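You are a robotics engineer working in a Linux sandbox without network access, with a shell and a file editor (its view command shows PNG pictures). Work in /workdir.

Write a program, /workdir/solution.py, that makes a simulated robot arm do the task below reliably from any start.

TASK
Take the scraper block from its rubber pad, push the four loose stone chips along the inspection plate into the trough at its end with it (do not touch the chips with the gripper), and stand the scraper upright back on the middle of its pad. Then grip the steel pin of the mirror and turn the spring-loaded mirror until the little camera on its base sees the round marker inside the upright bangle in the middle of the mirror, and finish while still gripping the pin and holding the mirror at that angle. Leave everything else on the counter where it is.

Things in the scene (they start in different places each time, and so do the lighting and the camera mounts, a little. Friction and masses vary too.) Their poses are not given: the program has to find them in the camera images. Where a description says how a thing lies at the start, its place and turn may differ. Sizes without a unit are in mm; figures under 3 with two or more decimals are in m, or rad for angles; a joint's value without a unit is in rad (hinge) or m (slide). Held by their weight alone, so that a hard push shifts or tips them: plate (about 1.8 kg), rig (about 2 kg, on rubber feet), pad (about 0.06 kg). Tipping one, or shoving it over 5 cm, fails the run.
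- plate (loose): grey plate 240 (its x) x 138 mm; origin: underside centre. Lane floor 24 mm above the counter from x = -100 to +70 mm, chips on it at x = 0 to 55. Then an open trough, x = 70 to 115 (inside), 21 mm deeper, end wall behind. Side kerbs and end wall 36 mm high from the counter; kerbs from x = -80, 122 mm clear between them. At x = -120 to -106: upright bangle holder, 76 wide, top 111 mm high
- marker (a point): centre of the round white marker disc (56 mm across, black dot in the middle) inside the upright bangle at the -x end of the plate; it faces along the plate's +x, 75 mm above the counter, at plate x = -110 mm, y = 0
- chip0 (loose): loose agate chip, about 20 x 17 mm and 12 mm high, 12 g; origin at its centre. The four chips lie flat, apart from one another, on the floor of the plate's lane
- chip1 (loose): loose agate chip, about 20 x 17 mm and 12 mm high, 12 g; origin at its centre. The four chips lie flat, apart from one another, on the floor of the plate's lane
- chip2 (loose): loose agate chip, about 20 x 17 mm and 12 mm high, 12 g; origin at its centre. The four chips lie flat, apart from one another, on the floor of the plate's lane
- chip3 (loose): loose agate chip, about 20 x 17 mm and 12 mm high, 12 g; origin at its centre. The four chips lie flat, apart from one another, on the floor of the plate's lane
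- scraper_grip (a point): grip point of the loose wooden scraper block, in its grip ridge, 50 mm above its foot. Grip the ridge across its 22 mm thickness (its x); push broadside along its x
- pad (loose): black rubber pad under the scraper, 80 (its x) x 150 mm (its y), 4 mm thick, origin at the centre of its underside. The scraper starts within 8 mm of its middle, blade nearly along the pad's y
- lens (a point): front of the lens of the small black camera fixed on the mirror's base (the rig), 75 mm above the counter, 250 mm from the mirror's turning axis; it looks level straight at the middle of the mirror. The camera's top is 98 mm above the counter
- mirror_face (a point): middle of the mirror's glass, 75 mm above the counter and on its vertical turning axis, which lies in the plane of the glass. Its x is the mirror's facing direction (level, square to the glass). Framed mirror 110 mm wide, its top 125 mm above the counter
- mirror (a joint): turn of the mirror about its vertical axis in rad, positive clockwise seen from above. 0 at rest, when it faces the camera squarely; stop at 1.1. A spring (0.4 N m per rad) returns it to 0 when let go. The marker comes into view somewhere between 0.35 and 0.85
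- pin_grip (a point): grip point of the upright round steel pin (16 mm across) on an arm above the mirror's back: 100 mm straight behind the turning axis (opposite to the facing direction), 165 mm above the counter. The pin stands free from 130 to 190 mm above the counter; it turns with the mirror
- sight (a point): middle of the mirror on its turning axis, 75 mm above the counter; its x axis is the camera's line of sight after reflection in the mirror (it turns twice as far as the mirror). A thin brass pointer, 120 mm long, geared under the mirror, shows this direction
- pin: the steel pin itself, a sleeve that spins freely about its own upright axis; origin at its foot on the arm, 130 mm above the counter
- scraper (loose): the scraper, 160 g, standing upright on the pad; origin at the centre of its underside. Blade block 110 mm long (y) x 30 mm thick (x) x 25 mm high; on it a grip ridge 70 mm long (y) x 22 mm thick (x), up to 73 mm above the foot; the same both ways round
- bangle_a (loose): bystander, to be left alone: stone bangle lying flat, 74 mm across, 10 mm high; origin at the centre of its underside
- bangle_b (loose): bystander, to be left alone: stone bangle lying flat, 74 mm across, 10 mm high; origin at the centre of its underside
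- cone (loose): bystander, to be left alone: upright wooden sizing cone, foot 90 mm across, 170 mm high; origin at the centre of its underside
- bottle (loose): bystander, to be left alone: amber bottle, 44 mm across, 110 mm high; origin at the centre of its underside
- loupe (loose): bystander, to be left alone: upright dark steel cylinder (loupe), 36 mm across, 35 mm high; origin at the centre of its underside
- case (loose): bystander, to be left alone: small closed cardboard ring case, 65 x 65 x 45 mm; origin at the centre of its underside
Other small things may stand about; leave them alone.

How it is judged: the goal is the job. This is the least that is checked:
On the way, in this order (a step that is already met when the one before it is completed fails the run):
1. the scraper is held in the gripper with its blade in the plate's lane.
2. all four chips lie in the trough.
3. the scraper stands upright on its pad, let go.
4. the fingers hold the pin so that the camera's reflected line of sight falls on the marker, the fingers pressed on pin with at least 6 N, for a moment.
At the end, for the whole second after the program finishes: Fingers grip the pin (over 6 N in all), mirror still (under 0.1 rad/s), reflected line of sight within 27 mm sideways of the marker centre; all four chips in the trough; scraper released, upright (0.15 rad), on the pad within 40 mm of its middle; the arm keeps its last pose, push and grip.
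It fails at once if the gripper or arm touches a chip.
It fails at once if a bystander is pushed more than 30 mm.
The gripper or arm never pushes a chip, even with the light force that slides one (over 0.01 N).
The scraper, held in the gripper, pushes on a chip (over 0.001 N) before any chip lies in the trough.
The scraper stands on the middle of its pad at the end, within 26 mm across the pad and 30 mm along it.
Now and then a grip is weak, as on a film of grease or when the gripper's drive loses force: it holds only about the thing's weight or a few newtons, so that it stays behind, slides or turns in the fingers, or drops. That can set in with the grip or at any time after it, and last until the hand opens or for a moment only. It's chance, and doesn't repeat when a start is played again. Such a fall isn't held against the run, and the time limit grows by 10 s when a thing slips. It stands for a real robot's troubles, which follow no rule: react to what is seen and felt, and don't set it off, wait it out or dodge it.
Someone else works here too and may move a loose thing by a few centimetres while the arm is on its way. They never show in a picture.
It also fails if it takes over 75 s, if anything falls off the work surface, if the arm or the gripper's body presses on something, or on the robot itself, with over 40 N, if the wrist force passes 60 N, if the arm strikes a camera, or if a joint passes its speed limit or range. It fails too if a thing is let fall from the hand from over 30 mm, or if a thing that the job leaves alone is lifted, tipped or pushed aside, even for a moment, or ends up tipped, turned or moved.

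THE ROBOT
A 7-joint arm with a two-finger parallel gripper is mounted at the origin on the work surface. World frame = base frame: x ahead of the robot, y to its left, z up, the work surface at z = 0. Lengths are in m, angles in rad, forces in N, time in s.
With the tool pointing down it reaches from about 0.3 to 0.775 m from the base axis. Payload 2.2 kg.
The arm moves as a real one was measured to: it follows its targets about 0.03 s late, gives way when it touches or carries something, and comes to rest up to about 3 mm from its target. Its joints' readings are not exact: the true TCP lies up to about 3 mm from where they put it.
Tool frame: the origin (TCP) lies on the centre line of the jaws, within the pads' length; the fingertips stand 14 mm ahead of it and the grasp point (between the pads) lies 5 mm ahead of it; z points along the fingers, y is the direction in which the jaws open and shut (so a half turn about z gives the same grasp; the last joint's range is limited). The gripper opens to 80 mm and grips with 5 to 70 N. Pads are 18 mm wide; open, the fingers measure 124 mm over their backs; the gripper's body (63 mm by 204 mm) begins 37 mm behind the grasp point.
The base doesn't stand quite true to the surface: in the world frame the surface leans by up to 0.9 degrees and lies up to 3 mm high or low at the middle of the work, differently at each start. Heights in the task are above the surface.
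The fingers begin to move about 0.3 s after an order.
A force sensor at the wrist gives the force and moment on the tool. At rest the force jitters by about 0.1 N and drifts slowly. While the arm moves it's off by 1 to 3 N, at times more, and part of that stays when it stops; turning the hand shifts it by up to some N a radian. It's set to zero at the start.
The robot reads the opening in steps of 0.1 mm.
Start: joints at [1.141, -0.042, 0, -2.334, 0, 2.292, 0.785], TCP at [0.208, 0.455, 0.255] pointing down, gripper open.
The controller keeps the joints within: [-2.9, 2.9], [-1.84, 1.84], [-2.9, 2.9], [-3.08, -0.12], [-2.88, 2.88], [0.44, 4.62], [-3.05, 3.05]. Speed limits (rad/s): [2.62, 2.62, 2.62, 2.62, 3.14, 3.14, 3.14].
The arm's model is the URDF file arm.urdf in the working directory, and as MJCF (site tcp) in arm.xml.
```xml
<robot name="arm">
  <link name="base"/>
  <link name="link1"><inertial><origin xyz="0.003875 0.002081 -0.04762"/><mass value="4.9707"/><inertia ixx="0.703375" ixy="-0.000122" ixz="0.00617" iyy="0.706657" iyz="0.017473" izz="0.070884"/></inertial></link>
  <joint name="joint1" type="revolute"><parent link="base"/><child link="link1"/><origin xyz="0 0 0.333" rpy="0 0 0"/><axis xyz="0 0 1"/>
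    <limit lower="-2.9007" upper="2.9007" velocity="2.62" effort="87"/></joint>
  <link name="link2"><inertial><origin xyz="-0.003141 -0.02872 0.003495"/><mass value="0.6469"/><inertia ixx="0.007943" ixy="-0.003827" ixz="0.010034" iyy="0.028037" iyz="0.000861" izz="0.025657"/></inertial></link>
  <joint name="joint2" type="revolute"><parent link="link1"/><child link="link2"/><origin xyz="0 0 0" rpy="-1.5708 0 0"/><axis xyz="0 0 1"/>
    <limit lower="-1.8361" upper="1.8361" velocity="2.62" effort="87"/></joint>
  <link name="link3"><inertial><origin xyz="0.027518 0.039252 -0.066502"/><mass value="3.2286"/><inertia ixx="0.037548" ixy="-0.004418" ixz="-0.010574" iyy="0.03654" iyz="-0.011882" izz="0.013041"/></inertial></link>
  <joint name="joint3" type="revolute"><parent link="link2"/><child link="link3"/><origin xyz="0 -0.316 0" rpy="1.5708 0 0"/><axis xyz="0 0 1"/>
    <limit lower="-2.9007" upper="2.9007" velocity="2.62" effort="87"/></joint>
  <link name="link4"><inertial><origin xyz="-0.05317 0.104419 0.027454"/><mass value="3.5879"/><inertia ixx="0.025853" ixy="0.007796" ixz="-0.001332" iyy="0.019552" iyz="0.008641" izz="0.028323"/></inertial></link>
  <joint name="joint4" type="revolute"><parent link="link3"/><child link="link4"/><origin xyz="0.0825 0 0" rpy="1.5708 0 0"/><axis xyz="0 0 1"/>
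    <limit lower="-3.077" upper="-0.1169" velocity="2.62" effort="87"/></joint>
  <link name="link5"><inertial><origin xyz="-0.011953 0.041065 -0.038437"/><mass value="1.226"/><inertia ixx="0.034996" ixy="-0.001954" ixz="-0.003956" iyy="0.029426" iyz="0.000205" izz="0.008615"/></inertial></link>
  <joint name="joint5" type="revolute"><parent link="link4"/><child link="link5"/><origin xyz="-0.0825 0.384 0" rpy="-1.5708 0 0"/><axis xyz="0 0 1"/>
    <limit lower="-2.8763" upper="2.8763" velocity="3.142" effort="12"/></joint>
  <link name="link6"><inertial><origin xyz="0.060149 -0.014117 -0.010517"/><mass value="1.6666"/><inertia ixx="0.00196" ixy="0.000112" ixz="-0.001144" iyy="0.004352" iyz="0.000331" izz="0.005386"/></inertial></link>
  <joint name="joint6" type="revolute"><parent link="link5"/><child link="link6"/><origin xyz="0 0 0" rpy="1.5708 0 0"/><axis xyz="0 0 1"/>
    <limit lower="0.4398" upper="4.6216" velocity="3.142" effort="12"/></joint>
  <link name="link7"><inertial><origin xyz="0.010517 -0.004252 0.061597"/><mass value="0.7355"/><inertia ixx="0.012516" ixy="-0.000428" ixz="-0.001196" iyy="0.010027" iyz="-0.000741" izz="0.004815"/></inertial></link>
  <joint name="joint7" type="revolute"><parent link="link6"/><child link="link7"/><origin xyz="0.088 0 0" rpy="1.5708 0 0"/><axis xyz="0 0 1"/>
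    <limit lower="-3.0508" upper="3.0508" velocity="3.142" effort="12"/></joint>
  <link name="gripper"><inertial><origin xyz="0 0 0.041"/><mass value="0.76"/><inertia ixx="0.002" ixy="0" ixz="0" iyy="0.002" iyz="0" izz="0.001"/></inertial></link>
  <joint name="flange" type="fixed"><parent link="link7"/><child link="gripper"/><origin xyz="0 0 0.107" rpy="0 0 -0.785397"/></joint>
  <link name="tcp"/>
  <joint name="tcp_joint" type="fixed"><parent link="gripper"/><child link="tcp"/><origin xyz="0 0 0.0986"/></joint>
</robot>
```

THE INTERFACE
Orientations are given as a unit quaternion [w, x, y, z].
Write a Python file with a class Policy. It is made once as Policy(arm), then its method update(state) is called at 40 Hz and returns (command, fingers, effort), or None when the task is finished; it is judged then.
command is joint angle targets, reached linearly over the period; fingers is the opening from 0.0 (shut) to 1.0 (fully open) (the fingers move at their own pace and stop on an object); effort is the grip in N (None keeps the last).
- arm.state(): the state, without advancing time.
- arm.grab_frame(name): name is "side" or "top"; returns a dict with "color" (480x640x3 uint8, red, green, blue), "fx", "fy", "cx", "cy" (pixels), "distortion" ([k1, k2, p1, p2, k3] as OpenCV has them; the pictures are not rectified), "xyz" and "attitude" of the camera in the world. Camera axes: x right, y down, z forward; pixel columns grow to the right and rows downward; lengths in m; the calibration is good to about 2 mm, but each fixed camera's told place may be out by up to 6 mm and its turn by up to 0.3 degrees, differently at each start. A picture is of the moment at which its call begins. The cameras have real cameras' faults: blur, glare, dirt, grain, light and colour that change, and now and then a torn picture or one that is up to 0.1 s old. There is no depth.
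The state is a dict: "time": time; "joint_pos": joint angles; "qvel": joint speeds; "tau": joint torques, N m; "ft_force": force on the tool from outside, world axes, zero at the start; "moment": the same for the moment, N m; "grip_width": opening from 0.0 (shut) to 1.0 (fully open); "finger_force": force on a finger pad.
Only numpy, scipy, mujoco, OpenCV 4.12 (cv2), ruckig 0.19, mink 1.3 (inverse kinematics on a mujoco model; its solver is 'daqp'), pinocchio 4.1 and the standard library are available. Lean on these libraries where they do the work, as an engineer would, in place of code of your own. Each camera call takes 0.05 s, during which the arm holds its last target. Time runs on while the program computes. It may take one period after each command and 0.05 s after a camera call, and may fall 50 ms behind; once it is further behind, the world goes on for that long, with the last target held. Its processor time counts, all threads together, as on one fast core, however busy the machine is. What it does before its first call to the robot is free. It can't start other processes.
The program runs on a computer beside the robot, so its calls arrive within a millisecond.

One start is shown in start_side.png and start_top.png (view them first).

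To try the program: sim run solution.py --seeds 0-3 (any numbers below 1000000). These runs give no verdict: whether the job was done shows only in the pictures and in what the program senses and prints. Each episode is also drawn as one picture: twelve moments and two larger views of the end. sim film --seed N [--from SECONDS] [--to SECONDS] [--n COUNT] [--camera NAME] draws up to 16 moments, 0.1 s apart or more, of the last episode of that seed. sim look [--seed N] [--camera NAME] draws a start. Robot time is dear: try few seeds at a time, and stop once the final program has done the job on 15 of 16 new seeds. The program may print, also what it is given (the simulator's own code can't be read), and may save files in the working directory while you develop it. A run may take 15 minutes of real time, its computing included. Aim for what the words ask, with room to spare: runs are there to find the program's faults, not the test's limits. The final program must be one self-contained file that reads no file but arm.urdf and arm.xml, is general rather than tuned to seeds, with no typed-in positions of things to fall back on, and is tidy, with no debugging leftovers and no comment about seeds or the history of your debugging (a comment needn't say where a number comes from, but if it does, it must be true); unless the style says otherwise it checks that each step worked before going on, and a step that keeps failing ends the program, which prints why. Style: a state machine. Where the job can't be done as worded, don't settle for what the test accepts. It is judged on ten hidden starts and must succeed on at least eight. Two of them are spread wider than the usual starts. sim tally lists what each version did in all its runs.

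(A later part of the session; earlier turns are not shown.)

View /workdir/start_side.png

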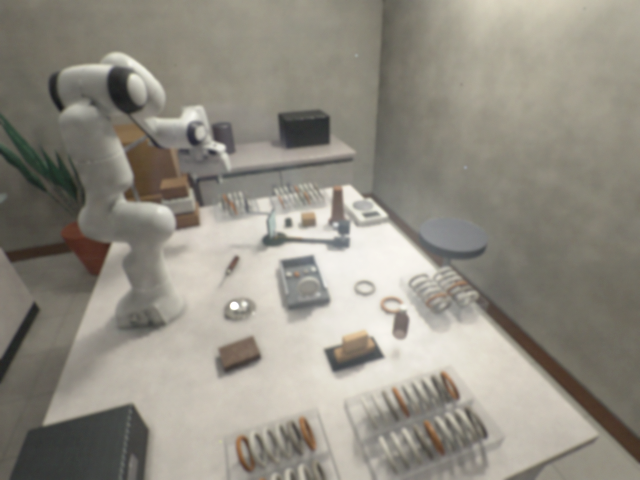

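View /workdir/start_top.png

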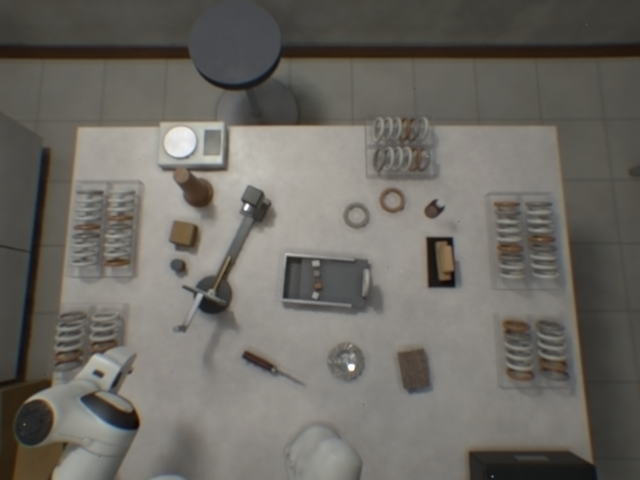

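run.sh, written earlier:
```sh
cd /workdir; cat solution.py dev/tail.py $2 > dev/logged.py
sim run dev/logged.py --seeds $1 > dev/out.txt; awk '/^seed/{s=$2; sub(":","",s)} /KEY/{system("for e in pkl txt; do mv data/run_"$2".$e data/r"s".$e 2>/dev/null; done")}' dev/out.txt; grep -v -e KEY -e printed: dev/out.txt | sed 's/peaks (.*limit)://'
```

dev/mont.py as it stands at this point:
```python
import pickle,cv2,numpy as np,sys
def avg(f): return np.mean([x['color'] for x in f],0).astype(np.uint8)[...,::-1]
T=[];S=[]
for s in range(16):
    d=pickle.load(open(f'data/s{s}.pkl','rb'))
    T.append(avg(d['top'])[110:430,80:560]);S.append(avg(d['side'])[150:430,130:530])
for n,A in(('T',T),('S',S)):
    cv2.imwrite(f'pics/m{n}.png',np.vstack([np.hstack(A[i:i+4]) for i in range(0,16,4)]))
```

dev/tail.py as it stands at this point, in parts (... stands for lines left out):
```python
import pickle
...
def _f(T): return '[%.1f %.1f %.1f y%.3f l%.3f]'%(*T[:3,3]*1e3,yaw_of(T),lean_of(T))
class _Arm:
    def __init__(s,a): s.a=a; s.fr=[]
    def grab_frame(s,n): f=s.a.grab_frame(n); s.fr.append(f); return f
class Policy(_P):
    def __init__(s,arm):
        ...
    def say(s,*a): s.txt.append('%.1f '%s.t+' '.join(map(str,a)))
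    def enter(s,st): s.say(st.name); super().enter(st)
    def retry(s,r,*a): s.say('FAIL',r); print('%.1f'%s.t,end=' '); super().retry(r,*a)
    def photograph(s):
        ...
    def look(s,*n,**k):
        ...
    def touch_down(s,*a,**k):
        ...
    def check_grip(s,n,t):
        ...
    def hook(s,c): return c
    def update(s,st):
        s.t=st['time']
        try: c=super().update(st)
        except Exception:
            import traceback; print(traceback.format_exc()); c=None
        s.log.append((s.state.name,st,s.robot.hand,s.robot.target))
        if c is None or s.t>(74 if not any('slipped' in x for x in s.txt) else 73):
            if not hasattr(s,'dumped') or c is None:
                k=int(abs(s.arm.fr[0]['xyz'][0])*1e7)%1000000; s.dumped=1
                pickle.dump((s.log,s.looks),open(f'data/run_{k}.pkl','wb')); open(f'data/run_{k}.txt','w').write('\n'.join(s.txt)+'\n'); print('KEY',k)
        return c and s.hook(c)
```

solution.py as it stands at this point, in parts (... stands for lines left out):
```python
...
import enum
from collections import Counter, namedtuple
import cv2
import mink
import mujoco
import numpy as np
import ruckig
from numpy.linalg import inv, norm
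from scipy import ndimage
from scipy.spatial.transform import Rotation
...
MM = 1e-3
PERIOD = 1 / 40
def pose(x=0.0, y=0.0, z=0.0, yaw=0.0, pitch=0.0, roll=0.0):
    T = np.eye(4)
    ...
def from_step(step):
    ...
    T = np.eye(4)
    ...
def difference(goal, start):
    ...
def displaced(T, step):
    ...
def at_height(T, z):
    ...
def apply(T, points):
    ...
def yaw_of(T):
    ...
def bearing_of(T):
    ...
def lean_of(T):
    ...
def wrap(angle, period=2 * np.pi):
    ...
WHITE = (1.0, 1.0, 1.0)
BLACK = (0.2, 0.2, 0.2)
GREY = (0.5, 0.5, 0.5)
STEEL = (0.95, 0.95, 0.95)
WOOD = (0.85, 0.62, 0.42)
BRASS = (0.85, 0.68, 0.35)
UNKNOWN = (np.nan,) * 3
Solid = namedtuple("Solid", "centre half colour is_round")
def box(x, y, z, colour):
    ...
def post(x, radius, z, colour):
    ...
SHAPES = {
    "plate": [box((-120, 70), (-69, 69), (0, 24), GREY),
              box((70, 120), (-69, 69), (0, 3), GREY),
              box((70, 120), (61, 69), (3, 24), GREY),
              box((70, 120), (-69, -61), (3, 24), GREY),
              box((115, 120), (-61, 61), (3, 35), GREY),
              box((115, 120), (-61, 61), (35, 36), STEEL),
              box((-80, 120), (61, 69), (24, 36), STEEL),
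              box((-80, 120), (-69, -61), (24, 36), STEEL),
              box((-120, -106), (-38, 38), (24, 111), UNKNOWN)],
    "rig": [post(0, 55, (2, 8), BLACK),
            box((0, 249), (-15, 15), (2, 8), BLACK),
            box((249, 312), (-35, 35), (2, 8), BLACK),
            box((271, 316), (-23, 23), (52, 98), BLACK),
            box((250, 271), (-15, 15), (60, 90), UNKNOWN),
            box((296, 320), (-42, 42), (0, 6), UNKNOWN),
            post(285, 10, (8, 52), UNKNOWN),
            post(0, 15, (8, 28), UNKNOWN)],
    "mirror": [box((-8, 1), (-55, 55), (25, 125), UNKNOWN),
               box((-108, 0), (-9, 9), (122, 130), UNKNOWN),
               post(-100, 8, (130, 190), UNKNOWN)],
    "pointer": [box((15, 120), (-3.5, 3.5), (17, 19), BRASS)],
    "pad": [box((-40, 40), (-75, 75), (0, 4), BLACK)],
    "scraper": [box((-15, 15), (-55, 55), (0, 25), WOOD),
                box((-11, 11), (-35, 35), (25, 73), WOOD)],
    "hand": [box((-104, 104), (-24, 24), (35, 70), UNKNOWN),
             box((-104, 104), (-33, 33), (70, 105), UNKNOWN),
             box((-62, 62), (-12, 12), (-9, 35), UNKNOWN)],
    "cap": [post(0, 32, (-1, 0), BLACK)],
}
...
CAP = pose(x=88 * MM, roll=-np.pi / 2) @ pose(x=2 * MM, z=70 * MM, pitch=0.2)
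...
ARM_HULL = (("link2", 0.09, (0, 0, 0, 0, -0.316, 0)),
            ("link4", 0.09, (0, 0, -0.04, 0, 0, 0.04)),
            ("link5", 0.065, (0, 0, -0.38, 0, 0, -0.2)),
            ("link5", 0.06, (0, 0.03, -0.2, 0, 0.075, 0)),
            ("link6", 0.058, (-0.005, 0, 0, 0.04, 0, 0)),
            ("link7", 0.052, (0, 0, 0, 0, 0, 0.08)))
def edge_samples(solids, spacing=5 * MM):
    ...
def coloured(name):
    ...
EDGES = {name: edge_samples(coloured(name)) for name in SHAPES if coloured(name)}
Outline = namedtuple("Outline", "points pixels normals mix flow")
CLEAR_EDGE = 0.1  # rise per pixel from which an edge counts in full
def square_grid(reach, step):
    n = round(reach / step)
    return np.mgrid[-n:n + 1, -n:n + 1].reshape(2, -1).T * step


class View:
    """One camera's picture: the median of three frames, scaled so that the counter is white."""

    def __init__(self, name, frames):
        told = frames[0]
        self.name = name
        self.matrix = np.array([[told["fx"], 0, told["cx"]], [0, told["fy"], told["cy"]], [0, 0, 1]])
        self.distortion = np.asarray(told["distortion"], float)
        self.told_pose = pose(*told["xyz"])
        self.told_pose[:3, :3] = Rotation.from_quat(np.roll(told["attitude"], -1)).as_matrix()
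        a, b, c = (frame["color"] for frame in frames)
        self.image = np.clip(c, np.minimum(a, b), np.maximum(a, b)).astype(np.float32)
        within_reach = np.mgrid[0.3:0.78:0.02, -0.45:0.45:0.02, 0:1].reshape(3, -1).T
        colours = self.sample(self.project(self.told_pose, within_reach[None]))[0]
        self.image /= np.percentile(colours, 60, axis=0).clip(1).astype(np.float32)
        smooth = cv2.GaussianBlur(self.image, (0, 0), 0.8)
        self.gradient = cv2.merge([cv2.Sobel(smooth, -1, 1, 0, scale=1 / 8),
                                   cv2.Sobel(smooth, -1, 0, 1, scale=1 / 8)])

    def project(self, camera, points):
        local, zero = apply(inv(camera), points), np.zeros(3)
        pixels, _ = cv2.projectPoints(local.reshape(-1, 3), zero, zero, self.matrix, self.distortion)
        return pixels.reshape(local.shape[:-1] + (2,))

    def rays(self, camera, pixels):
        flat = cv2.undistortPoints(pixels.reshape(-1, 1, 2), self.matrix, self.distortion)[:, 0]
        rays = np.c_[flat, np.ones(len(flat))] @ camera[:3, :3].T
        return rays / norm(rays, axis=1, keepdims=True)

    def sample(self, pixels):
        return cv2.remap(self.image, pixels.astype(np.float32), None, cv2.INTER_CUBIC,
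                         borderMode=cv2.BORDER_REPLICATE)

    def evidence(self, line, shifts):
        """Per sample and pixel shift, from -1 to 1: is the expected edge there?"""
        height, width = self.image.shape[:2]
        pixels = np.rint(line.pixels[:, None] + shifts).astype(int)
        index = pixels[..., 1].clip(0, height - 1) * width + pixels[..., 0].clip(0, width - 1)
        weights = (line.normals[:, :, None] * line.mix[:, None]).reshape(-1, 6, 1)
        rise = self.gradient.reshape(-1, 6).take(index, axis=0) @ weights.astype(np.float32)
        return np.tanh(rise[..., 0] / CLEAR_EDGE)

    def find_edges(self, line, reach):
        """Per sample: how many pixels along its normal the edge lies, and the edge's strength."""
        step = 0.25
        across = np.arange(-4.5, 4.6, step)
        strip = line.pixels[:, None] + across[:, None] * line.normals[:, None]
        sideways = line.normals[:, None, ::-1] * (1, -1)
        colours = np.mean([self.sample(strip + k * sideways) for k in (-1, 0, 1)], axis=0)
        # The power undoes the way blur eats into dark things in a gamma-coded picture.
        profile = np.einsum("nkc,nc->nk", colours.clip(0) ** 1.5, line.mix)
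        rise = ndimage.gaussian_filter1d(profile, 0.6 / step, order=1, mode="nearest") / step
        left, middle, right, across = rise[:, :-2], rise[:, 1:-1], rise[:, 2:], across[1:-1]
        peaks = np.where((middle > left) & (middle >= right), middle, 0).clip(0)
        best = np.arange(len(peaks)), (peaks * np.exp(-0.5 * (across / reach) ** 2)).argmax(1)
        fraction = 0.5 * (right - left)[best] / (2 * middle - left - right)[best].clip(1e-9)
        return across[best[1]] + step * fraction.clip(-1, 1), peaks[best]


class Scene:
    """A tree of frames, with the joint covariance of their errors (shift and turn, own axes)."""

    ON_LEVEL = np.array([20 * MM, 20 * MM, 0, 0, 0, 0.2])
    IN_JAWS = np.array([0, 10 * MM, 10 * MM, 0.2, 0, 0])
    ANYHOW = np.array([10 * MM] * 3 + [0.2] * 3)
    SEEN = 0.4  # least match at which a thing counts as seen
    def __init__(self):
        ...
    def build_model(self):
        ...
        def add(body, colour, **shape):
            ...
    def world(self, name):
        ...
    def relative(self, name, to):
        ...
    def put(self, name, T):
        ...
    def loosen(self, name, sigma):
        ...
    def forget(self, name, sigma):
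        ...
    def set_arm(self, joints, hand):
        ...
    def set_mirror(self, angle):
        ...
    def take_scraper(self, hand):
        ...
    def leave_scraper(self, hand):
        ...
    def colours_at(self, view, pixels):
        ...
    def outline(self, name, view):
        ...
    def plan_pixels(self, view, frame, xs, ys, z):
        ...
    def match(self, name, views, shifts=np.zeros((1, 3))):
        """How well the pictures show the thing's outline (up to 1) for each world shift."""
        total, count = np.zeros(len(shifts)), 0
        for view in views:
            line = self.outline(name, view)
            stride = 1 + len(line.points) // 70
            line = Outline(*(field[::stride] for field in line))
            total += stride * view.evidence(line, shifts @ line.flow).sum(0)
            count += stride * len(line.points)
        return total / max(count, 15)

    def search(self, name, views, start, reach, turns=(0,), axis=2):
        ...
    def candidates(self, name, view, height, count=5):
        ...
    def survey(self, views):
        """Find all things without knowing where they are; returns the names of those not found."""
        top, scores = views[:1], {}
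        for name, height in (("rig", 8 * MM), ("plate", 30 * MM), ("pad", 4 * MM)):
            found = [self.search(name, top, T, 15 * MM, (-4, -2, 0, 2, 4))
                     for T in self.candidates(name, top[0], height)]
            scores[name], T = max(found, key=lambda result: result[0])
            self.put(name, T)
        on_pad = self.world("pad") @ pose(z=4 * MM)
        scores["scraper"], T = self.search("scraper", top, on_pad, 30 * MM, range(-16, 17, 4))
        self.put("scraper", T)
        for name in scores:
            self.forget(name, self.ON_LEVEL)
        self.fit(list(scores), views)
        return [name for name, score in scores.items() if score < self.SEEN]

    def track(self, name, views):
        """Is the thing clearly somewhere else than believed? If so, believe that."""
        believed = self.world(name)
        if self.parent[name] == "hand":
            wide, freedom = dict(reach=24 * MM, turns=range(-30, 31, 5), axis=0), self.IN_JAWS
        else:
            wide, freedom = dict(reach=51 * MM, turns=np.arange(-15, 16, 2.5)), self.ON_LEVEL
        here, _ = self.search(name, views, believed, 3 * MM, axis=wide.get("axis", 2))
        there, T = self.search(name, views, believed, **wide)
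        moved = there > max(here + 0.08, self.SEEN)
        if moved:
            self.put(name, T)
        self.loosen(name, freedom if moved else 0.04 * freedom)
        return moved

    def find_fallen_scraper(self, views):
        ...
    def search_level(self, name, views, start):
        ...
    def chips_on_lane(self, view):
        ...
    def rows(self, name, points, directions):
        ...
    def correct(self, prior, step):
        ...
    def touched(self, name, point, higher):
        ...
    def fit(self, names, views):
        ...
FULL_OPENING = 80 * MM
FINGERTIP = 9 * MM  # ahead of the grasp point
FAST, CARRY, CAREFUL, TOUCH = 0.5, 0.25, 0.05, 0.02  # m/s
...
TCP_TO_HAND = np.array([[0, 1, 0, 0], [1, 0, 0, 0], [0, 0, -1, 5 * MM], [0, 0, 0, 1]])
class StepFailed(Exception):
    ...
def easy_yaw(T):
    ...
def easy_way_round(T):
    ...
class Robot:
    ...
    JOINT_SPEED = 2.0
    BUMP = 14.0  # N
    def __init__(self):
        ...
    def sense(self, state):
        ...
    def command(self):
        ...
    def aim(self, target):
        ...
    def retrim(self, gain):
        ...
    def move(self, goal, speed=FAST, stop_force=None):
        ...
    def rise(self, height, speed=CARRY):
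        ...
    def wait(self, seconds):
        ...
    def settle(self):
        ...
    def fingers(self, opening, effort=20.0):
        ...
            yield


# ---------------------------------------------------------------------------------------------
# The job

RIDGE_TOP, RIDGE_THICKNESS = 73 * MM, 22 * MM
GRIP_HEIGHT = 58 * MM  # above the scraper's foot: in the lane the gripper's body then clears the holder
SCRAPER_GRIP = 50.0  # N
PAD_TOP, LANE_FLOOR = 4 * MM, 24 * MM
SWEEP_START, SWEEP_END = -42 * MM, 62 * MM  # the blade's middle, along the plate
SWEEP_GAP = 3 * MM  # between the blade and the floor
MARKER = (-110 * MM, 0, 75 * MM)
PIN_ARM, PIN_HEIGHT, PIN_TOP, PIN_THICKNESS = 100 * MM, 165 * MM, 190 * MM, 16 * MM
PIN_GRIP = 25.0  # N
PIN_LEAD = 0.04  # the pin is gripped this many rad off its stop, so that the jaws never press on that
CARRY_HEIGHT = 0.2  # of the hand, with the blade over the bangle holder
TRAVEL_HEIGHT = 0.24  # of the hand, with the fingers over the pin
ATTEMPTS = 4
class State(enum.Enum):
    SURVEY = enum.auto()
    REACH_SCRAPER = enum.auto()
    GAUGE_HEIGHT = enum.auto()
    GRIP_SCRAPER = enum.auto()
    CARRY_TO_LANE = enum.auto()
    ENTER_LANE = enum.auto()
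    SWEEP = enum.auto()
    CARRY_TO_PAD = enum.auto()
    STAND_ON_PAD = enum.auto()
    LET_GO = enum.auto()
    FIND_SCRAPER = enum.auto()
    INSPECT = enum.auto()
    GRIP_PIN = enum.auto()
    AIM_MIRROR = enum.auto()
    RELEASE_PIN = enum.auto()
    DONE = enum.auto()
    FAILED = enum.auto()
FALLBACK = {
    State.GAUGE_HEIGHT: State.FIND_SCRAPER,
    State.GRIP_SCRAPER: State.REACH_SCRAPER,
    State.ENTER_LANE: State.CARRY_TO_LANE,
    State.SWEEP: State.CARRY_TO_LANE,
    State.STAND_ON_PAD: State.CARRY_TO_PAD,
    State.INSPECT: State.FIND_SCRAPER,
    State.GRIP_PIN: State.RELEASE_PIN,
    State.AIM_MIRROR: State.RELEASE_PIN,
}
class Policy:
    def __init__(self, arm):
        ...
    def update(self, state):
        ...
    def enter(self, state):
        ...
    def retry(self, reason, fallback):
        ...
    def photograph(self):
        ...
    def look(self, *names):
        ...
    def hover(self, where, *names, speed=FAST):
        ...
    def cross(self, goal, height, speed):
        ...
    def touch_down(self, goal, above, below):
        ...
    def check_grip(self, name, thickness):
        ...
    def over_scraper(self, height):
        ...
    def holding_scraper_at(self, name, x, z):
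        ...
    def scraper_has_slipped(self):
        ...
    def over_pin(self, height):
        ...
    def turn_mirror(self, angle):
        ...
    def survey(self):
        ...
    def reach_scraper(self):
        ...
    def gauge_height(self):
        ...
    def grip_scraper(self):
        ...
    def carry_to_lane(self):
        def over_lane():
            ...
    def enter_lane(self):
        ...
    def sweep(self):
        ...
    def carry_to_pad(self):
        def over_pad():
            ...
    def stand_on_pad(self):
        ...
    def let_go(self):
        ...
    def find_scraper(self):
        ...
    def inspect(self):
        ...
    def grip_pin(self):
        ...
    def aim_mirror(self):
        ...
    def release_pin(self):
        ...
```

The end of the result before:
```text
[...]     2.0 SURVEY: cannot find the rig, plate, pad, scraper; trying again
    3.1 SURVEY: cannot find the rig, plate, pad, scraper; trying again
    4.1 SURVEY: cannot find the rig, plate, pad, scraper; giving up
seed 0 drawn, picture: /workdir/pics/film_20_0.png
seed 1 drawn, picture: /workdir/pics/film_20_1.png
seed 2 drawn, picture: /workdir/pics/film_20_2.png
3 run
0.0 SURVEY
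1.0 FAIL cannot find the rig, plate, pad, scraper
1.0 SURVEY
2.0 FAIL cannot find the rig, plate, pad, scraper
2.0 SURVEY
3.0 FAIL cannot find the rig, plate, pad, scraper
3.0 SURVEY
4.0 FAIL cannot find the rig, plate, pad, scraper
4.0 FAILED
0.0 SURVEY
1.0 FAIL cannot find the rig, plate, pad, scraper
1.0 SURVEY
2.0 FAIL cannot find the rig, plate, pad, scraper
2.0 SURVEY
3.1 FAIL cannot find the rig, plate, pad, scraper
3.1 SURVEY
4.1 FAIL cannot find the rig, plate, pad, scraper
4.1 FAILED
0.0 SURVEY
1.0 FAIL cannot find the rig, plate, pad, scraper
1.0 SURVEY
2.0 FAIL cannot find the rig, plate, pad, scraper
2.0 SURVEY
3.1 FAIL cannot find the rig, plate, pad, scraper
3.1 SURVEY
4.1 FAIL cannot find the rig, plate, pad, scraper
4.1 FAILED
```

```bash
cd /workdir; export OPENBLAS_NUM_THREADS=1; python3 - <<'E'
s=open('solution.py').read()
s=s.replace("        top, scores = views[:1], {}\n","        for view in views:\n            self.local[view.name] = view.told_pose\n        top, scores = views[:1], {}\n")
open('solution.py','w').write(s)
E
cat > dev/off.py <<'E'
import sys,pickle,time,glob; sys.path.insert(0,'/workdir')
from solution import *
import solution
np.set_printoptions(precision=2,suppress=True,linewidth=180)
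Q0=np.array([1.1407,-0.0424,0,-2.3365,0,2.2922,0.7854])
def hand(q):
    r=Robot(); r.sense(dict(joint_pos=q,ft_force=np.zeros(3),grip_width=1,finger_force=0,time=0)); return r.hand
def survey(s):
    d=pickle.load(open(f'data/s{s}.pkl','rb')); v=[View(n,d[n][:3]) for n in('top','side')]
    sc=Scene(); sc.set_arm(Q0,hand(Q0)); return sc,v,sc.survey(v)
def load(s): return pickle.load(open(f'data/r{s}.pkl','rb'))
def views(l): return [View('top',l['fr'][0::2]),View('side',l['fr'][1::2])]
def scene(l):
    sc=Scene(); sc.local=dict(l['local']); sc.parent=dict(l['parent']); sc.cov=l['cov'].copy(); sc.set_arm(l['q'],l['local']['hand']); return sc
def draw(sc,v,names=('rig','plate','pad','scraper','pointer','cap'),k=3,crop=None):
    im=cv2.resize((v.image[...,::-1].clip(0,1.3)/1.3)**.8*255,None,fx=k,fy=k,interpolation=cv2.INTER_CUBIC).clip(0,255).astype(np.uint8)
    for n in names:
        for p in sc.outline(n,v).pixels:
            x,y=np.rint((p+.5)*k-.5).astype(int); im[max(y,0):y+2,max(x,0):x+2]=(0,0,255)
    x0,y0,x1,y1=crop or ((110,140,520,370) if v.name=='top' else (220,180,420,410))
    return im[y0*k:y1*k,x0*k:x1*k]
if __name__=='__main__':
    for s in range(16):
        sc,v,m=survey(s); print(s,m,np.array([sc.match(n,[w])[0] for n in('rig','plate','pad','scraper','cap','pointer') for w in v]),sc.chips_on_lane(v[0]),[sc.track(n,v) for n in('rig','plate','pad','scraper')])
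E
python3 dev/off.py && bash dev/run.sh 0-2; cat data/r[012].txt
```

```text
0 [] [ 0.79  0.91  0.89  0.93  0.97  0.91  0.97  0.78 -0.28  0.    0.46  0.  ] True [np.False_, np.False_, np.False_, np.False_]
1 [] [0.95 0.94 0.92 0.64 0.97 0.94 0.95 0.82 0.23 0.   0.64 0.  ] True [np.False_, np.False_, np.False_, np.False_]
2 [] [0.97 0.87 0.97 0.76 0.97 0.9  0.97 0.74 0.23 0.   0.84 0.  ] True [np.False_, np.False_, np.False_, np.False_]
3 [] [ 0.95  0.88  0.86  0.67  0.98  0.92  0.98  0.78 -0.07  0.    0.7   0.  ] True [np.False_, np.True_, np.False_, np.False_]
4 [] [0.92 0.94 0.95 0.87 0.99 0.8  0.94 0.67 0.41 0.   0.63 0.  ] True [np.False_, np.False_, np.False_, np.False_]
5 [] [0.94 0.83 0.93 0.87 0.97 0.89 0.97 0.67 0.14 0.   0.73 0.  ] True [np.False_, np.False_, np.False_, np.False_]
6 [] [0.94 0.95 0.96 0.68 0.99 0.96 0.97 0.81 0.48 0.   0.66 0.  ] True [np.False_, np.False_, np.False_, np.False_]
7 [] [0.93 0.9  0.94 0.81 0.97 0.92 0.96 0.69 0.15 0.   0.81 0.  ] True [np.False_, np.False_, np.False_, np.False_]
8 [] [0.94 0.93 0.96 0.57 0.99 0.96 0.82 0.89 0.2  0.   0.82 0.88] True [np.False_, np.False_, np.False_, np.False_]
9 [] [ 0.93  0.9   0.89  0.79  0.98  0.89  0.95  0.64 -0.19  0.    0.67  0.  ] True [np.False_, np.False_, np.False_, np.False_]
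10 [] [0.95 0.96 0.94 0.86 0.99 0.96 0.98 0.87 0.42 0.   0.77 0.  ] True [np.False_, np.False_, np.False_, np.False_]
11 [] [0.93 0.93 0.89 0.84 0.96 0.94 0.87 0.81 0.06 0.   0.65 0.78] True [np.False_, np.False_, np.False_, np.False_]
12 [] [0.94 0.96 0.98 0.68 0.98 0.96 0.88 0.93 0.42 0.   0.86 0.  ] True [np.False_, np.False_, np.False_, np.False_]
13 [] [0.93 0.93 0.95 0.95 0.98 0.95 0.96 0.73 0.22 0.   0.78 0.  ] True [np.False_, np.False_, np.False_, np.False_]
14 [] [0.94 0.92 0.91 0.37 0.98 0.96 0.84 0.82 0.13 0.   0.79 0.  ] True [np.False_, np.False_, np.False_, np.False_]
15 [] [0.95 0.94 0.94 0.6  0.99 0.97 0.83 0.85 0.38 0.   0.87 0.75] True [np.False_, np.False_, np.False_, np.False_]
seed 0: ran (17.06 s, 1.13 s of it while the program computed)
   {'wrist_N': 6.87, 'joint_speed': 0.59}
    8.1 GRIP_SCRAPER: a finger landed on something; trying again
    10.7 GRIP_SCRAPER: a finger landed on something; trying again
    13.2 GRIP_SCRAPER: a finger landed on something; trying again
    15.8 GRIP_SCRAPER: a finger landed on something; giving up
seed 1: stopped at 47.92 s: the program stopped with an error, or used up its computing time (47.92 s, 2.94 s of it while the program computed)
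   {'wrist_N': 6.43, 'joint_speed': 0.52}
    Traceback (most recent call last):
      File "/workdir/dev/logged.py", line 1060, in update
    OSError: [Errno 27] File too large
    10.5 CARRY_TO_LANE: the scraper slipped out of the fingers; trying again
    Done: the line of sight passes 0 mm from the marker's centre.
seed 2: stopped at 58.84 s: the program stopped with an error, or used up its computing time (58.84 s, 5.04 s of it while the program computed)
   {'wrist_N': 6.05, 'joint_speed': 0.87}; upsets: ['rig was moved 19 mm at 47.4 s']
    Traceback (most recent call last):
      File "/workdir/dev/logged.py", line 1060, in update
    OSError: [Errno 27] File too large
    23.8 ENTER_LANE: the blade did not come down on the lane's floor; trying again
    49.1 GRIP_PIN: the mirror has been moved; trying again
    Done: the line of sight passes 3 mm from the marker's centre.
seed 0 drawn, picture: /workdir/pics/film_23_0.png
seed 1 drawn, picture: /workdir/pics/film_23_1.png
seed 2 drawn, picture: /workdir/pics/film_23_2.png
3 run
0.0 SURVEY
1.2 REACH_SCRAPER
5.0   look False pad [-77.5 -311.2 -0.0 y1.068 l0.000] d[ 0.1 -1.4  0. ] m0.92 scraper [-71.2 -309.4 4.0 y1.017 l0.000] d[ 0.  -0.9  0. ] m0.74 cap [-0.   0.2 -0.1]
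5.2 GAUGE_HEIGHT
6.2   touch 1.9
6.5 GRIP_SCRAPER
8.1 FAIL a finger landed on something
8.1 REACH_SCRAPER
9.5   look False pad [-77.8 -311.1 -0.0 y1.067 l0.000] d[-0.2 -0.3  0. ] m0.91 scraper [-71.1 -309.1 4.0 y1.019 l0.000] d[ 0.2 -0.   0. ] m0.73 cap [ 0.1  0.2 -0.1]
9.7 GRIP_SCRAPER
10.7 FAIL a finger landed on something
10.7 REACH_SCRAPER
12.1   look False pad [-77.8 -311.2 -0.0 y1.067 l0.000] d[-0.  -0.1  0. ] m0.91 scraper [-71.0 -309.1 4.0 y1.021 l0.000] d[0.1 0.  0. ] m0.73 cap [-0.  0. -0.]
12.2 GRIP_SCRAPER
13.2 FAIL a finger landed on something
13.2 REACH_SCRAPER
14.7   look False pad [-77.9 -311.2 -0.0 y1.066 l0.000] d[-0.1  0.   0. ] m0.91 scraper [-71.0 -309.1 4.0 y1.022 l0.000] d[-0.  0.  0.] m0.73 cap [0.2 0.  0. ]
14.8 GRIP_SCRAPER
15.8 FAIL a finger landed on something
15.8 FAILED
0.0 SURVEY
1.0 FAIL cannot find the rig, plate, pad, scraper
1.0 SURVEY
2.0 FAIL cannot find the rig, plate, pad, scraper
2.0 SURVEY
3.1 FAIL cannot find the rig, plate, pad, scraper
3.1 SURVEY
4.1 FAIL cannot find the rig, plate, pad, scraper
4.1 FAILED
0.0 SURVEY
1.0 FAIL cannot find the rig, plate, pad, scraper
1.0 SURVEY
2.0 FAIL cannot find the rig, plate, pad, scraper
2.0 SURVEY
3.1 FAIL cannot find the rig, plate, pad, scraper
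3.1 SURVEY
4.1 FAIL cannot find the rig, plate, pad, scraper
4.1 FAILED
sh: -c: line 1: syntax error near unexpected token `('
sh: -c: line 1: `for e in pkl txt; do mv data/run_open(f'data/run_{k}.txt','w').write('\n'.join(s.txt)+'\n');.$e data/r1.$e 2>/dev/null; done'
sh: -c: line 1: syntax error near unexpected token `('
sh: -c: line 1: `for e in pkl txt; do mv data/run_open(f'data/run_{k}.txt','w').write('\n'.join(s.txt)+'\n');.$e data/r2.$e 2>/dev/null; done'
```

```bash
cd /workdir; export OPENBLAS_NUM_THREADS=1; rm -f data/run_*; python3 - <<'E'
import sys; sys.path.insert(0,'dev')
from off import *
log,looks=load(0); sc=scene(looks[-1])
for n,st,h,g in log:
    if 15.6<st['time']: print('%.2f'%st['time'],(inv(sc.world('plate'))@h)[:3,3]*1e3,st['ft_force'],st['moment'])
s=open('dev/tail.py').read()
s=s.replace("pickle.dump((s.log,s.looks),open(f'data/run_{k}.pkl','wb'));","import os; os.makedirs(f'data/run_{k}.d',exist_ok=True); [pickle.dump(x,open(f'data/run_{k}.d/{i:03}','wb')) for i,x in enumerate([s.log]+s.looks)];")
s=s.replace("s.t>(74 if not any('slipped' in x for x in s.txt) else 73)","s.t>74")
open('dev/tail.py','w').write(s)
s=open('dev/off.py').read()
s=s.replace("def load(s): return pickle.load(open(f'data/r{s}.pkl','rb'))","def load(s):\n    a=[pickle.load(open(f,'rb')) for f in sorted(glob.glob(f'data/r{s}.d/*'))]; return a[0],a[1:]")
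open('dev/off.py','w').write(s)
s=open('dev/run.sh').read()
s=s.replace('/KEY/{system("for e in pkl txt','/^ *KEY/{system("[ -d data/run_"$2".d ] && rm -rf data/r"s".d; for e in d txt')
open('dev/run.sh','w').write(s)
E
rm data/r?.pkl; df -h . | tail -1; sim film --seed 0 --from 15.6 --to 15.8 --n 2 --camera side
```

View /workdir/pics/film_23_2.png

```text
15.61 [-198.86   42.46   72.14] [ 1.55 -2.03 -0.  ] [-0.06 -0.1  -0.03]
15.63 [-198.89   42.43   70.7 ] [ 1.7  -1.91 -0.2 ] [-0.05 -0.09 -0.04]
15.66 [-198.93   42.41   69.31] [ 2.11 -2.07 -0.76] [-0.05 -0.11 -0.03]
15.68 [-198.97   42.37   68.  ] [ 1.97 -1.75 -0.35] [-0.06 -0.1  -0.04]
15.71 [-199.01   42.33   66.75] [ 1.84 -1.57  0.53] [-0.03 -0.1  -0.03]
15.73 [-199.05   42.28   65.56] [ 1.9  -1.64  0.1 ] [-0.06 -0.1  -0.01]
15.76 [-199.09   42.2    64.5 ] [-2.11 -1.09 12.13] [ 1.22 -0.24  0.21]
/dev/vda        252G  2.5G   79G   4% /
picture: /workdir/pics/part_0_0.png
```

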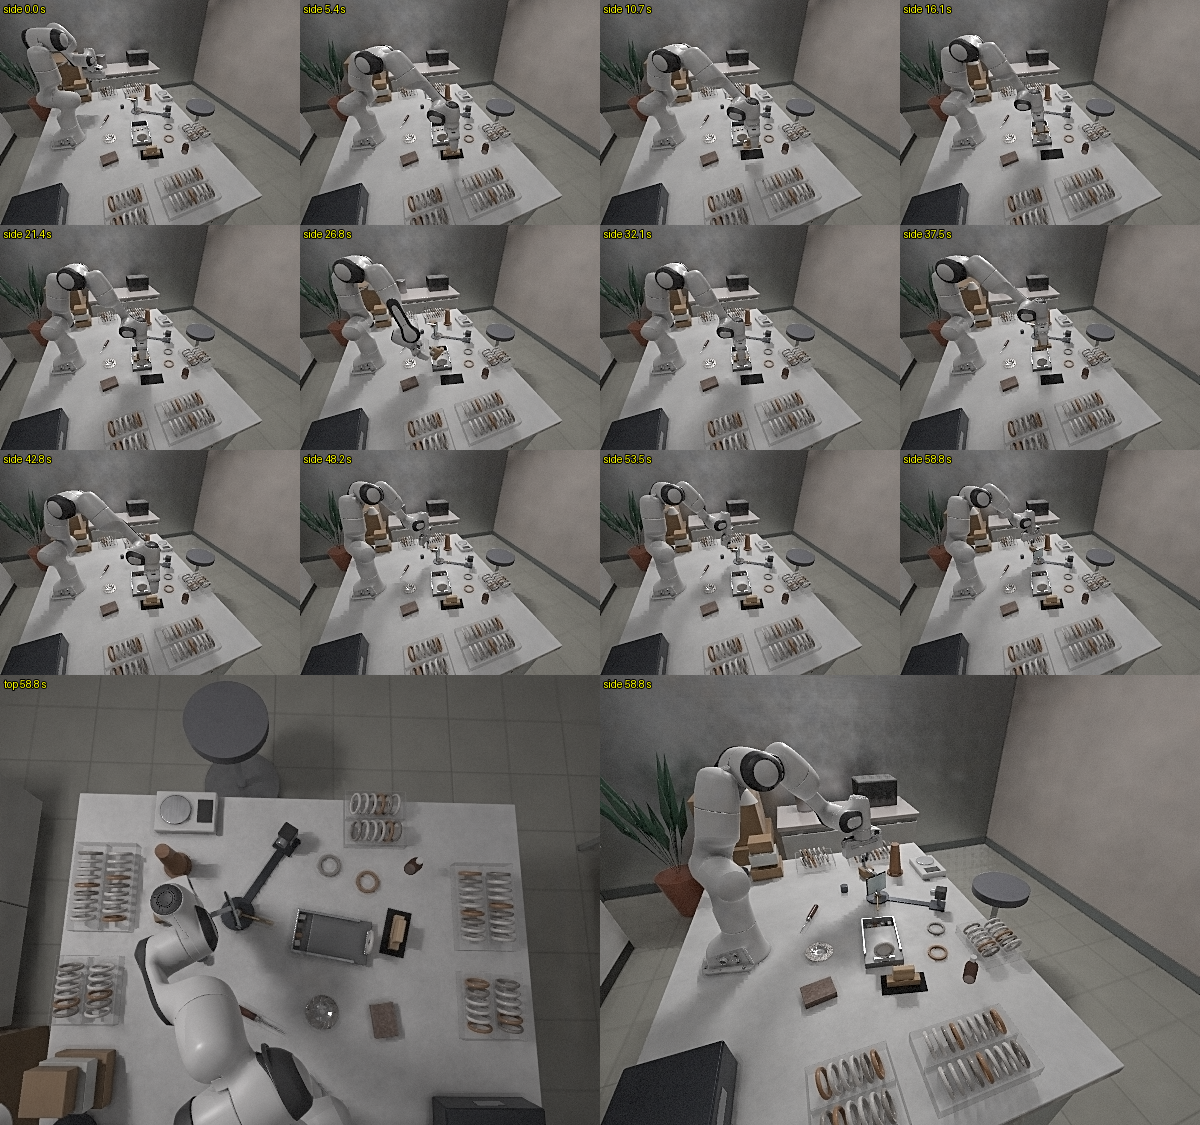

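```bash
cd /workdir; export OPENBLAS_NUM_THREADS=1; python3 - <<'E'
s=open('solution.py').read()
s=s.replace("GRIP_HEIGHT = 58 * MM  # above the scraper's foot: in the lane the gripper's body then clears the holder",
"GRIP_HEIGHT = 72 * MM  # above the scraper's foot: the gripper's body then clears the holder and the bottle")
a=s.index('        believed = self.world(name)\n        if self.parent'); b=s.index('        moved = there >')
s=s[:a]+'''        if self.parent[name] == "hand":
            self.loosen(name, self.IN_JAWS)
            return False
        believed, freedom = self.world(name), self.ON_LEVEL
        here, _ = self.search(name, views, believed, 3 * MM)
        there, T = self.search(name, views, believed, 51 * MM, np.arange(-15, 16, 2.5))
'''+s[b:]
s=s.replace("IN_JAWS = np.array([0, 10 * MM, 10 * MM, 0.2, 0, 0])","IN_JAWS = np.array([0, 0.7 * MM, 2 * MM, 0.015, 0, 0])")
open('solution.py','w').write(s)
E
bash dev/run.sh 0-3; cat data/r[0123].txt
```

```text
seed 0: ran (36.0 s, 1.93 s of it while the program computed)
   {'wrist_N': 7.55, 'joint_speed': 0.59}
    Done: the line of sight passes 1 mm from the marker's centre.
seed 1: ran (37.88 s, 2.2 s of it while the program computed)
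   {'wrist_N': 6.81, 'joint_speed': 0.52}
    Done: the line of sight passes 0 mm from the marker's centre.
seed 2: ran (40.0 s, 2.3 s of it while the program computed)
   {'wrist_N': 6.47, 'joint_speed': 0.55}; upsets: ['rig was moved 19 mm at 29.6 s']
    31.3 GRIP_PIN: the mirror has been moved; trying again
    Done: the line of sight passes 2 mm from the marker's centre.
seed 3: ran (44.88 s, 3.5 s of it while the program computed)
   {'wrist_N': 4.67, 'joint_speed': 0.52}; upsets: ['rig was moved 25 mm at 1.9 s']
    9.3 GRIP_SCRAPER: the scraper has been moved; trying again
    Done: the line of sight passes 1 mm from the marker's centre.
seed 0 drawn, picture: /workdir/pics/film_27_0.png
seed 1 drawn, picture: /workdir/pics/film_27_1.png
seed 2 drawn, picture: /workdir/pics/film_27_2.png
seed 3 drawn, picture: /workdir/pics/film_27_3.png
4 run
0.0 SURVEY
1.1 REACH_SCRAPER
4.9   look False pad [-77.5 -311.3 -0.0 y1.068 l0.000] d[ 0.1 -1.4  0. ] m0.91 scraper [-71.2 -309.4 4.0 y1.018 l0.000] d[ 0.1 -0.8  0. ] m0.73 cap [-0.   0.2 -0.1]
5.1 GAUGE_HEIGHT
6.1   touch 1.9
6.4 GRIP_SCRAPER
8.6   look False pad [-77.6 -311.0 -0.0 y1.067 l0.000] d[ 0.  -0.1  0. ] m0.89 scraper [-71.0 -308.9 4.0 y1.018 l0.000] d[0.3 0.2 0. ] m0.72 cap [-0.2  0.1 -0. ]
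9.7   grip w21.4 f49.9 F(hand) [ 1.4  2.4 -0.1]
9.7 CARRY_TO_LANE
13.1   look False plate [10.2 -122.9 -0.0 y1.374 l0.000] d[ 0.7 -0.6 -0. ] m0.96 scraper [0.0 0.6 -70.8 y3.138 l0.004] d[0.  0.9 1.1] m0.80 cap [0. 0. 0.]
13.3 ENTER_LANE
14.7   touch 1.0
15.8   look False plate [10.5 -123.1 -0.0 y1.374 l0.000] d[ 0.3 -0.1 -0. ] m0.97 scraper [-0.0 0.9 -71.4 y3.135 l0.010] d[-0.1  0.3 -0.6] m0.68 cap [0. 0. 0.]
15.8 SWEEP
18.2 CARRY_TO_PAD
22.0   look False plate [9.8 -123.5 -0.0 y1.376 l0.000] d[-0.7 -0.4 -0. ] m0.90 pad [-77.2 -312.0 -0.0 y1.068 l0.000] d[-0.1 -0.4 -0. ] m0.90 scraper [0.4 0.7 -72.3 y3.133 l0.000] d[ 0.4 -0.2 -0.9] m0.73 cap [0. 0. 0.]
22.2 STAND_ON_PAD
23.4   touch -0.6
23.4 LET_GO
24.3 INSPECT
28.8   look False rig [47.9 197.7 0.0 y-0.381 l0.000] d[-0.5 -0.3 -0. ] m0.85 plate [9.6 -123.7 -0.0 y1.375 l0.000] d[-0.2 -0.2  0. ] m0.91 pad [-77.3 -311.5 -0.0 y1.070 l0.000] d[-0.1  0.5 -0. ] m0.95 scraper [-77.3 -311.8 3.6 y1.072 l0.018] d[0.1 0.4 0.1] m0.85 cap [0. 0. 0.]
28.9 GRIP_PIN
31.0   look False rig [47.7 197.7 0.0 y-0.382 l0.000] d[-0.1  0.  -0. ] m0.84 cap [0. 0. 0.]
32.1   grip w15.2 f25.0 F(hand) [-1.7  1.4  0.4]
32.1 AIM_MIRROR
34.7   look False rig [45.7 198.7 0.0 y-0.379 l0.000] d[-2.   0.9 -0. ] m0.81 plate [8.2 -122.9 -0.0 y1.376 l0.000] d[-1.3  0.8  0. ] m0.91 cap [ 1.1 -0.8 -0.1]
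34.7   grip w15.2 f25.0 F(hand) [-3.9  2.3 -0.1]
34.7   angle 0.663 shown 0.662 miss -1.5 m0.22 [-100.0 -0.0 164.8 y1.572 l0.001]
34.7 DONE
0.0 SURVEY
1.2 REACH_SCRAPER
5.0   look False pad [55.9 -313.3 0.0 y1.804 l0.000] d[ 3.4 -1.6  0. ] m0.96 scraper [52.2 -315.9 4.0 y1.846 l0.000] d[ 3.5 -1.4  0. ] m0.86 cap [-0.4  0.4 -0.2]
5.3 GAUGE_HEIGHT
6.3   touch 1.5
6.6 GRIP_SCRAPER
8.8   look False pad [55.9 -313.3 0.0 y1.804 l0.000] d[ 0.2 -0.2  0. ] m0.97 scraper [52.2 -316.0 4.0 y1.845 l0.000] d[ 0.1 -0.2  0. ] m0.86 cap [ 0.   0.2 -0.1]
9.9   grip w21.5 f49.1 F(hand) [-0.1 -1.  -0.1]
9.9 CARRY_TO_LANE
13.8   look False plate [-20.0 16.7 -0.0 y1.754 l0.000] d[0.3 0.2 0. ] m0.67 scraper [-0.1 -0.4 -70.0 y3.141 l0.003] d[-0.1 -0.2  1.9] m0.87 cap [0. 0. 0.]
14.0 ENTER_LANE
15.4   touch 0.4
16.6   look False plate [-19.8 16.9 -0.0 y1.754 l0.000] d[0.2 0.2 0. ] m0.66 scraper [-0.1 -0.2 -68.8 y-3.141 l0.003] d[-0.1  0.2  1.3] m0.83 cap [0. 0. 0.]
16.6 SWEEP
18.9 CARRY_TO_PAD
23.3   look False plate [-19.5 16.4 -0.0 y1.754 l0.000] d[ 0.3 -0.5  0. ] m0.73 pad [56.4 -313.6 0.0 y1.805 l0.000] d[ 0.6 -0.2  0. ] m0.96 scraper [0.2 0.1 -71.2 y3.141 l0.015] d[ 0.4  0.3 -2.4] m0.92 cap [-0.6 -0.3  0. ]
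23.5 STAND_ON_PAD
24.6   touch 0.6
24.6 LET_GO
25.6 INSPECT
29.6   look False rig [-12.0 278.4 -0.0 y-0.464 l0.000] d[-0.6  0.9  0. ] m0.91 plate [-20.0 17.3 -0.0 y1.753 l0.000] d[-0.6  0.9 -0. ] m0.76 pad [55.6 -312.8 0.0 y1.807 l0.000] d[-0.8  0.8  0. ] m0.97 scraper [55.9 -312.3 4.3 y1.855 l0.020] d[-1.   1.2 -0.4] m0.89 cap [ 0.2 -1.1 -0.5]
29.8 GRIP_PIN
31.9   look False rig [-11.9 278.8 -0.0 y-0.464 l0.000] d[0.  0.3 0. ] m0.90 cap [-0.  -0.6 -0.2]
33.0   grip w15.2 f25.0 F(hand) [ 4.1 -0.2 -2. ]
33.0 AIM_MIRROR
35.3   look False rig [-12.1 278.8 -0.0 y-0.464 l0.000] d[-0.1  0.1  0. ] m0.91 plate [-20.1 17.8 -0.0 y1.753 l0.000] d[-0.1  0.3 -0. ] m0.75 cap [-0.1 -0.6 -0.3]
35.3   grip w15.2 f25.0 F(hand) [-1.2  4.1 -0.1]
35.3   angle 0.538 shown 0.509 miss -20.9 m0.37 [-100.0 -0.5 164.9 y1.571 l0.001]
36.6   look False rig [-12.2 279.0 -0.0 y-0.464 l0.000] d[-0.1  0.1  0. ] m0.92 plate [-20.2 18.0 -0.0 y1.753 l0.000] d[-0.1  0.2 -0. ] m0.76 cap [-0.1 -0.6 -0.3]
36.6   grip w15.2 f25.0 F(hand) [-1.5  6.3  0.6]
36.6   angle 0.566 shown 0.537 miss -0.1 m0.32 [-100.3 -0.5 164.9 y1.571 l0.001]
36.6 DONE
0.0 SURVEY
1.1 REACH_SCRAPER
5.0   look False pad [-5.9 -310.3 -0.0 y1.352 l0.000] d[-2.6 -1.6  0. ] m0.90 scraper [-7.8 -310.5 4.0 y1.388 l0.000] d[-2.6 -1.2  0. ] m0.73 cap [ 0.5  0.3 -0. ]
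5.2 GAUGE_HEIGHT
6.4   touch -1.1
6.7 GRIP_SCRAPER
8.8   look False pad [-6.4 -310.7 -0.0 y1.353 l0.000] d[-0.5 -0.2  0. ] m0.90 scraper [-8.3 -310.8 4.0 y1.389 l0.000] d[-0.6 -0.1  0. ] m0.70 cap [0.3 0.1 0. ]
9.9   grip w21.4 f49.7 F(hand) [ 0.6 -0.2 -0.1]
9.9 CARRY_TO_LANE
13.3   look False plate [-22.0 -101.0 0.0 y1.392 l0.000] d[-0.   0.1  0. ] m0.92 scraper [-0.2 -0.8 -71.3 y3.135 l0.001] d[-0.2  0.1  0.7] m0.52 cap [0. 0. 0.]
13.5 ENTER_LANE
14.8   touch 0.7
15.9   look False plate [-21.6 -101.0 0.0 y1.397 l0.000] d[0.4 0.1 0. ] m0.89 scraper [-0.2 -0.3 -70.8 y3.134 l0.011] d[-0.1  0.4  0.5] m0.51 cap [0. 0. 0.]
15.9 SWEEP
18.3 CARRY_TO_PAD
22.2   look False plate [-21.8 -102.0 0.0 y1.405 l0.000] d[-0.2 -1.   0. ] m0.85 pad [-6.8 -311.2 -0.0 y1.354 l0.000] d[-0.4 -0.4 -0. ] m0.90 scraper [0.4 -1.5 -71.1 y3.136 l0.004] d[ 0.6 -1.2 -0.3] m0.72 cap [ 0.2  0.3 -0.1]
22.4 STAND_ON_PAD
23.4   touch 0.7
23.4 LET_GO
24.4 INSPECT
28.6   look False rig [31.2 207.1 -0.0 y-0.568 l0.000] d[-0.2 -0.2 -0. ] m0.92 plate [-22.0 -102.1 0.0 y1.400 l0.000] d[-0.2 -0.1 -0. ] m0.76 pad [-6.6 -311.3 -0.0 y1.353 l0.000] d[ 0.2 -0.1  0. ] m0.95 scraper [-6.0 -310.4 4.7 y1.351 l0.025] d[ 0.6  0.9 -0. ] m0.86 cap [0. 0. 0.]
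28.8 GRIP_PIN
31.3   look True rig [47.8 197.9 -0.0 y-0.569 l0.000] d[16.6 -9.2  0. ] m0.93 cap [0. 0. 0.]
31.3 FAIL the mirror has been moved
31.3 RELEASE_PIN
33.0   look False rig [47.8 197.8 -0.0 y-0.569 l0.000] d[ 0.  -0.1  0. ] m0.93 cap [0. 0. 0.]
33.1 GRIP_PIN
35.1   look False rig [47.8 197.7 -0.0 y-0.569 l0.000] d[ 0.  -0.1  0. ] m0.93 cap [0. 0. 0.]
36.2   grip w15.2 f25.0 F(hand) [ 0.   0.4 -0.2]
36.2 AIM_MIRROR
38.6   look False rig [45.8 197.8 -0.0 y-0.566 l0.000] d[-2.   0.1 -0. ] m0.91 plate [-23.6 -102.5 0.0 y1.407 l0.000] d[-2. -0.  0.] m0.89 cap [ 1.2 -0.6  0. ]
38.6   grip w15.2 f25.0 F(hand) [-2.3  1.8 -2.1]
38.6   angle 0.607 shown 0.610 miss 1.8 m0.42 [-100.1 0.1 165.0 y1.571 l0.000]
38.6 DONE
0.0 SURVEY
1.1 REACH_SCRAPER
5.0   look False pad [75.1 -309.8 0.0 y1.546 l0.000] d[0.4 3.  0. ] m0.92 scraper [74.7 -312.0 4.0 y1.633 l0.000] d[0.7 2.8 0. ] m0.77 cap [-0.  -0.4  0.2]
5.2 GAUGE_HEIGHT
6.5   touch -2.1
6.8 GRIP_SCRAPER
9.3   look True pad [75.2 -309.9 0.0 y1.550 l0.000] d[-0.2  0.2  0. ] m0.91 scraper [77.2 -306.6 4.0 y1.644 l0.000] d[ 2.2  5.8 -0. ] m0.80 cap [-0.1 -0.1  0. ]
9.3 FAIL the scraper has been moved
9.3 REACH_SCRAPER
10.9   look False pad [75.3 -309.7 0.0 y1.550 l0.000] d[ 0.1  0.2 -0. ] m0.93 scraper [77.6 -306.6 4.0 y1.634 l0.000] d[ 0.4 -0.   0. ] m0.86 cap [-0.1 -0.   0. ]
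11.1 GRIP_SCRAPER
12.8   look False pad [75.2 -309.7 0.0 y1.549 l0.000] d[-0.1  0.  -0. ] m0.92 scraper [77.3 -306.5 4.0 y1.638 l0.000] d[-0.3  0.1  0. ] m0.84 cap [ 0.1 -0.1  0.1]
13.8   grip w21.5 f49.6 F(hand) [ 1.  -0.2 -0.6]
13.8 CARRY_TO_LANE
18.2   look True plate [-41.4 -116.3 -0.0 y1.596 l0.000] d[0.  0.1 0. ] m0.67 scraper [-0.2 -2.9 -71.1 y-3.140 l0.016] d[-0.2 -2.3  1. ] m0.79 cap [0. 0. 0.]
18.5 ENTER_LANE
19.9   touch -0.5
21.9   look True plate [-41.6 -116.3 -0.0 y1.590 l0.000] d[-0.3 -0.1 -0. ] m0.67 scraper [-0.4 -1.6 -67.4 y-3.142 l0.060] d[-0.2  1.3  3.7] m0.79 cap [0. 0. 0.]
21.9 SWEEP
24.2 CARRY_TO_PAD
28.2   look False plate [-40.9 -116.8 -0.0 y1.596 l0.000] d[ 0.7 -0.5 -0. ] m0.77 pad [75.8 -310.0 -0.0 y1.548 l0.000] d[ 0.4 -0.4 -0. ] m0.92 scraper [-0.1 -1.1 -70.8 y3.140 l0.031] d[ 0.4  0.5 -3.4] m0.91 cap [-0.4 -0.4  0.1]
28.5 STAND_ON_PAD
29.6   touch 2.2
29.6 LET_GO
30.5 INSPECT
35.2   look True rig [-25.1 201.3 -0.0 y-0.535 l0.000] d[-12.4  21.1  -0. ] m0.94 plate [-40.5 -117.0 -0.0 y1.597 l0.000] d[ 0.5 -0.2  0. ] m0.75 pad [76.0 -310.6 -0.0 y1.541 l0.000] d[ 0.2 -0.6  0. ] m0.96 scraper [76.2 -311.3 6.5 y1.548 l0.039] d[ 0.8 -1.2  0.4] m0.86 cap [0. 0. 0.]
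36.7   look False rig [-25.1 201.2 -0.0 y-0.535 l0.000] d[-0.  -0.2 -0. ] m0.94 plate [-40.4 -117.1 -0.0 y1.597 l0.000] d[ 0.1 -0.1  0. ] m0.75 pad [76.1 -310.8 0.0 y1.542 l0.000] d[ 0.1 -0.2  0. ] m0.96 scraper [76.3 -311.5 6.6 y1.547 l0.042] d[ 0.1 -0.2  0.1] m0.85 cap [0. 0. 0.]
36.8 GRIP_PIN
38.9   look False rig [-25.1 201.2 -0.0 y-0.535 l0.000] d[ 0. -0.  0.] m0.94 cap [0. 0. 0.]
40.0   grip w15.2 f25.0 F(hand) [ 1.2 -0.5 -1.7]
40.0 AIM_MIRROR
42.3   look False rig [-25.2 200.8 -0.0 y-0.534 l0.000] d[-0.1 -0.4  0. ] m0.93 plate [-40.3 -117.3 -0.0 y1.596 l0.000] d[ 0.1 -0.2 -0. ] m0.73 cap [0. 0. 0.]
42.3   grip w15.2 f25.0 F(hand) [-2.6  3.7  0.7]
42.3   angle 0.532 shown 0.521 miss -10.5 m0.39 [-100.6 -0.1 165.1 y1.571 l0.000]
43.5   look False rig [-25.1 200.8 -0.0 y-0.534 l0.000] d[-0.2 -0.1  0. ] m0.93 plate [-40.3 -117.2 -0.0 y1.596 l0.000] d[ 0.   0.1 -0. ] m0.76 cap [ 0.1 -0.3 -0.1]
43.5   grip w15.2 f25.0 F(hand) [-2.4  4.   0.7]
43.5   angle 0.544 shown 0.532 miss -0.7 m0.47 [-101.1 -0.1 165.1 y1.571 l0.000]
43.5 DONE
```

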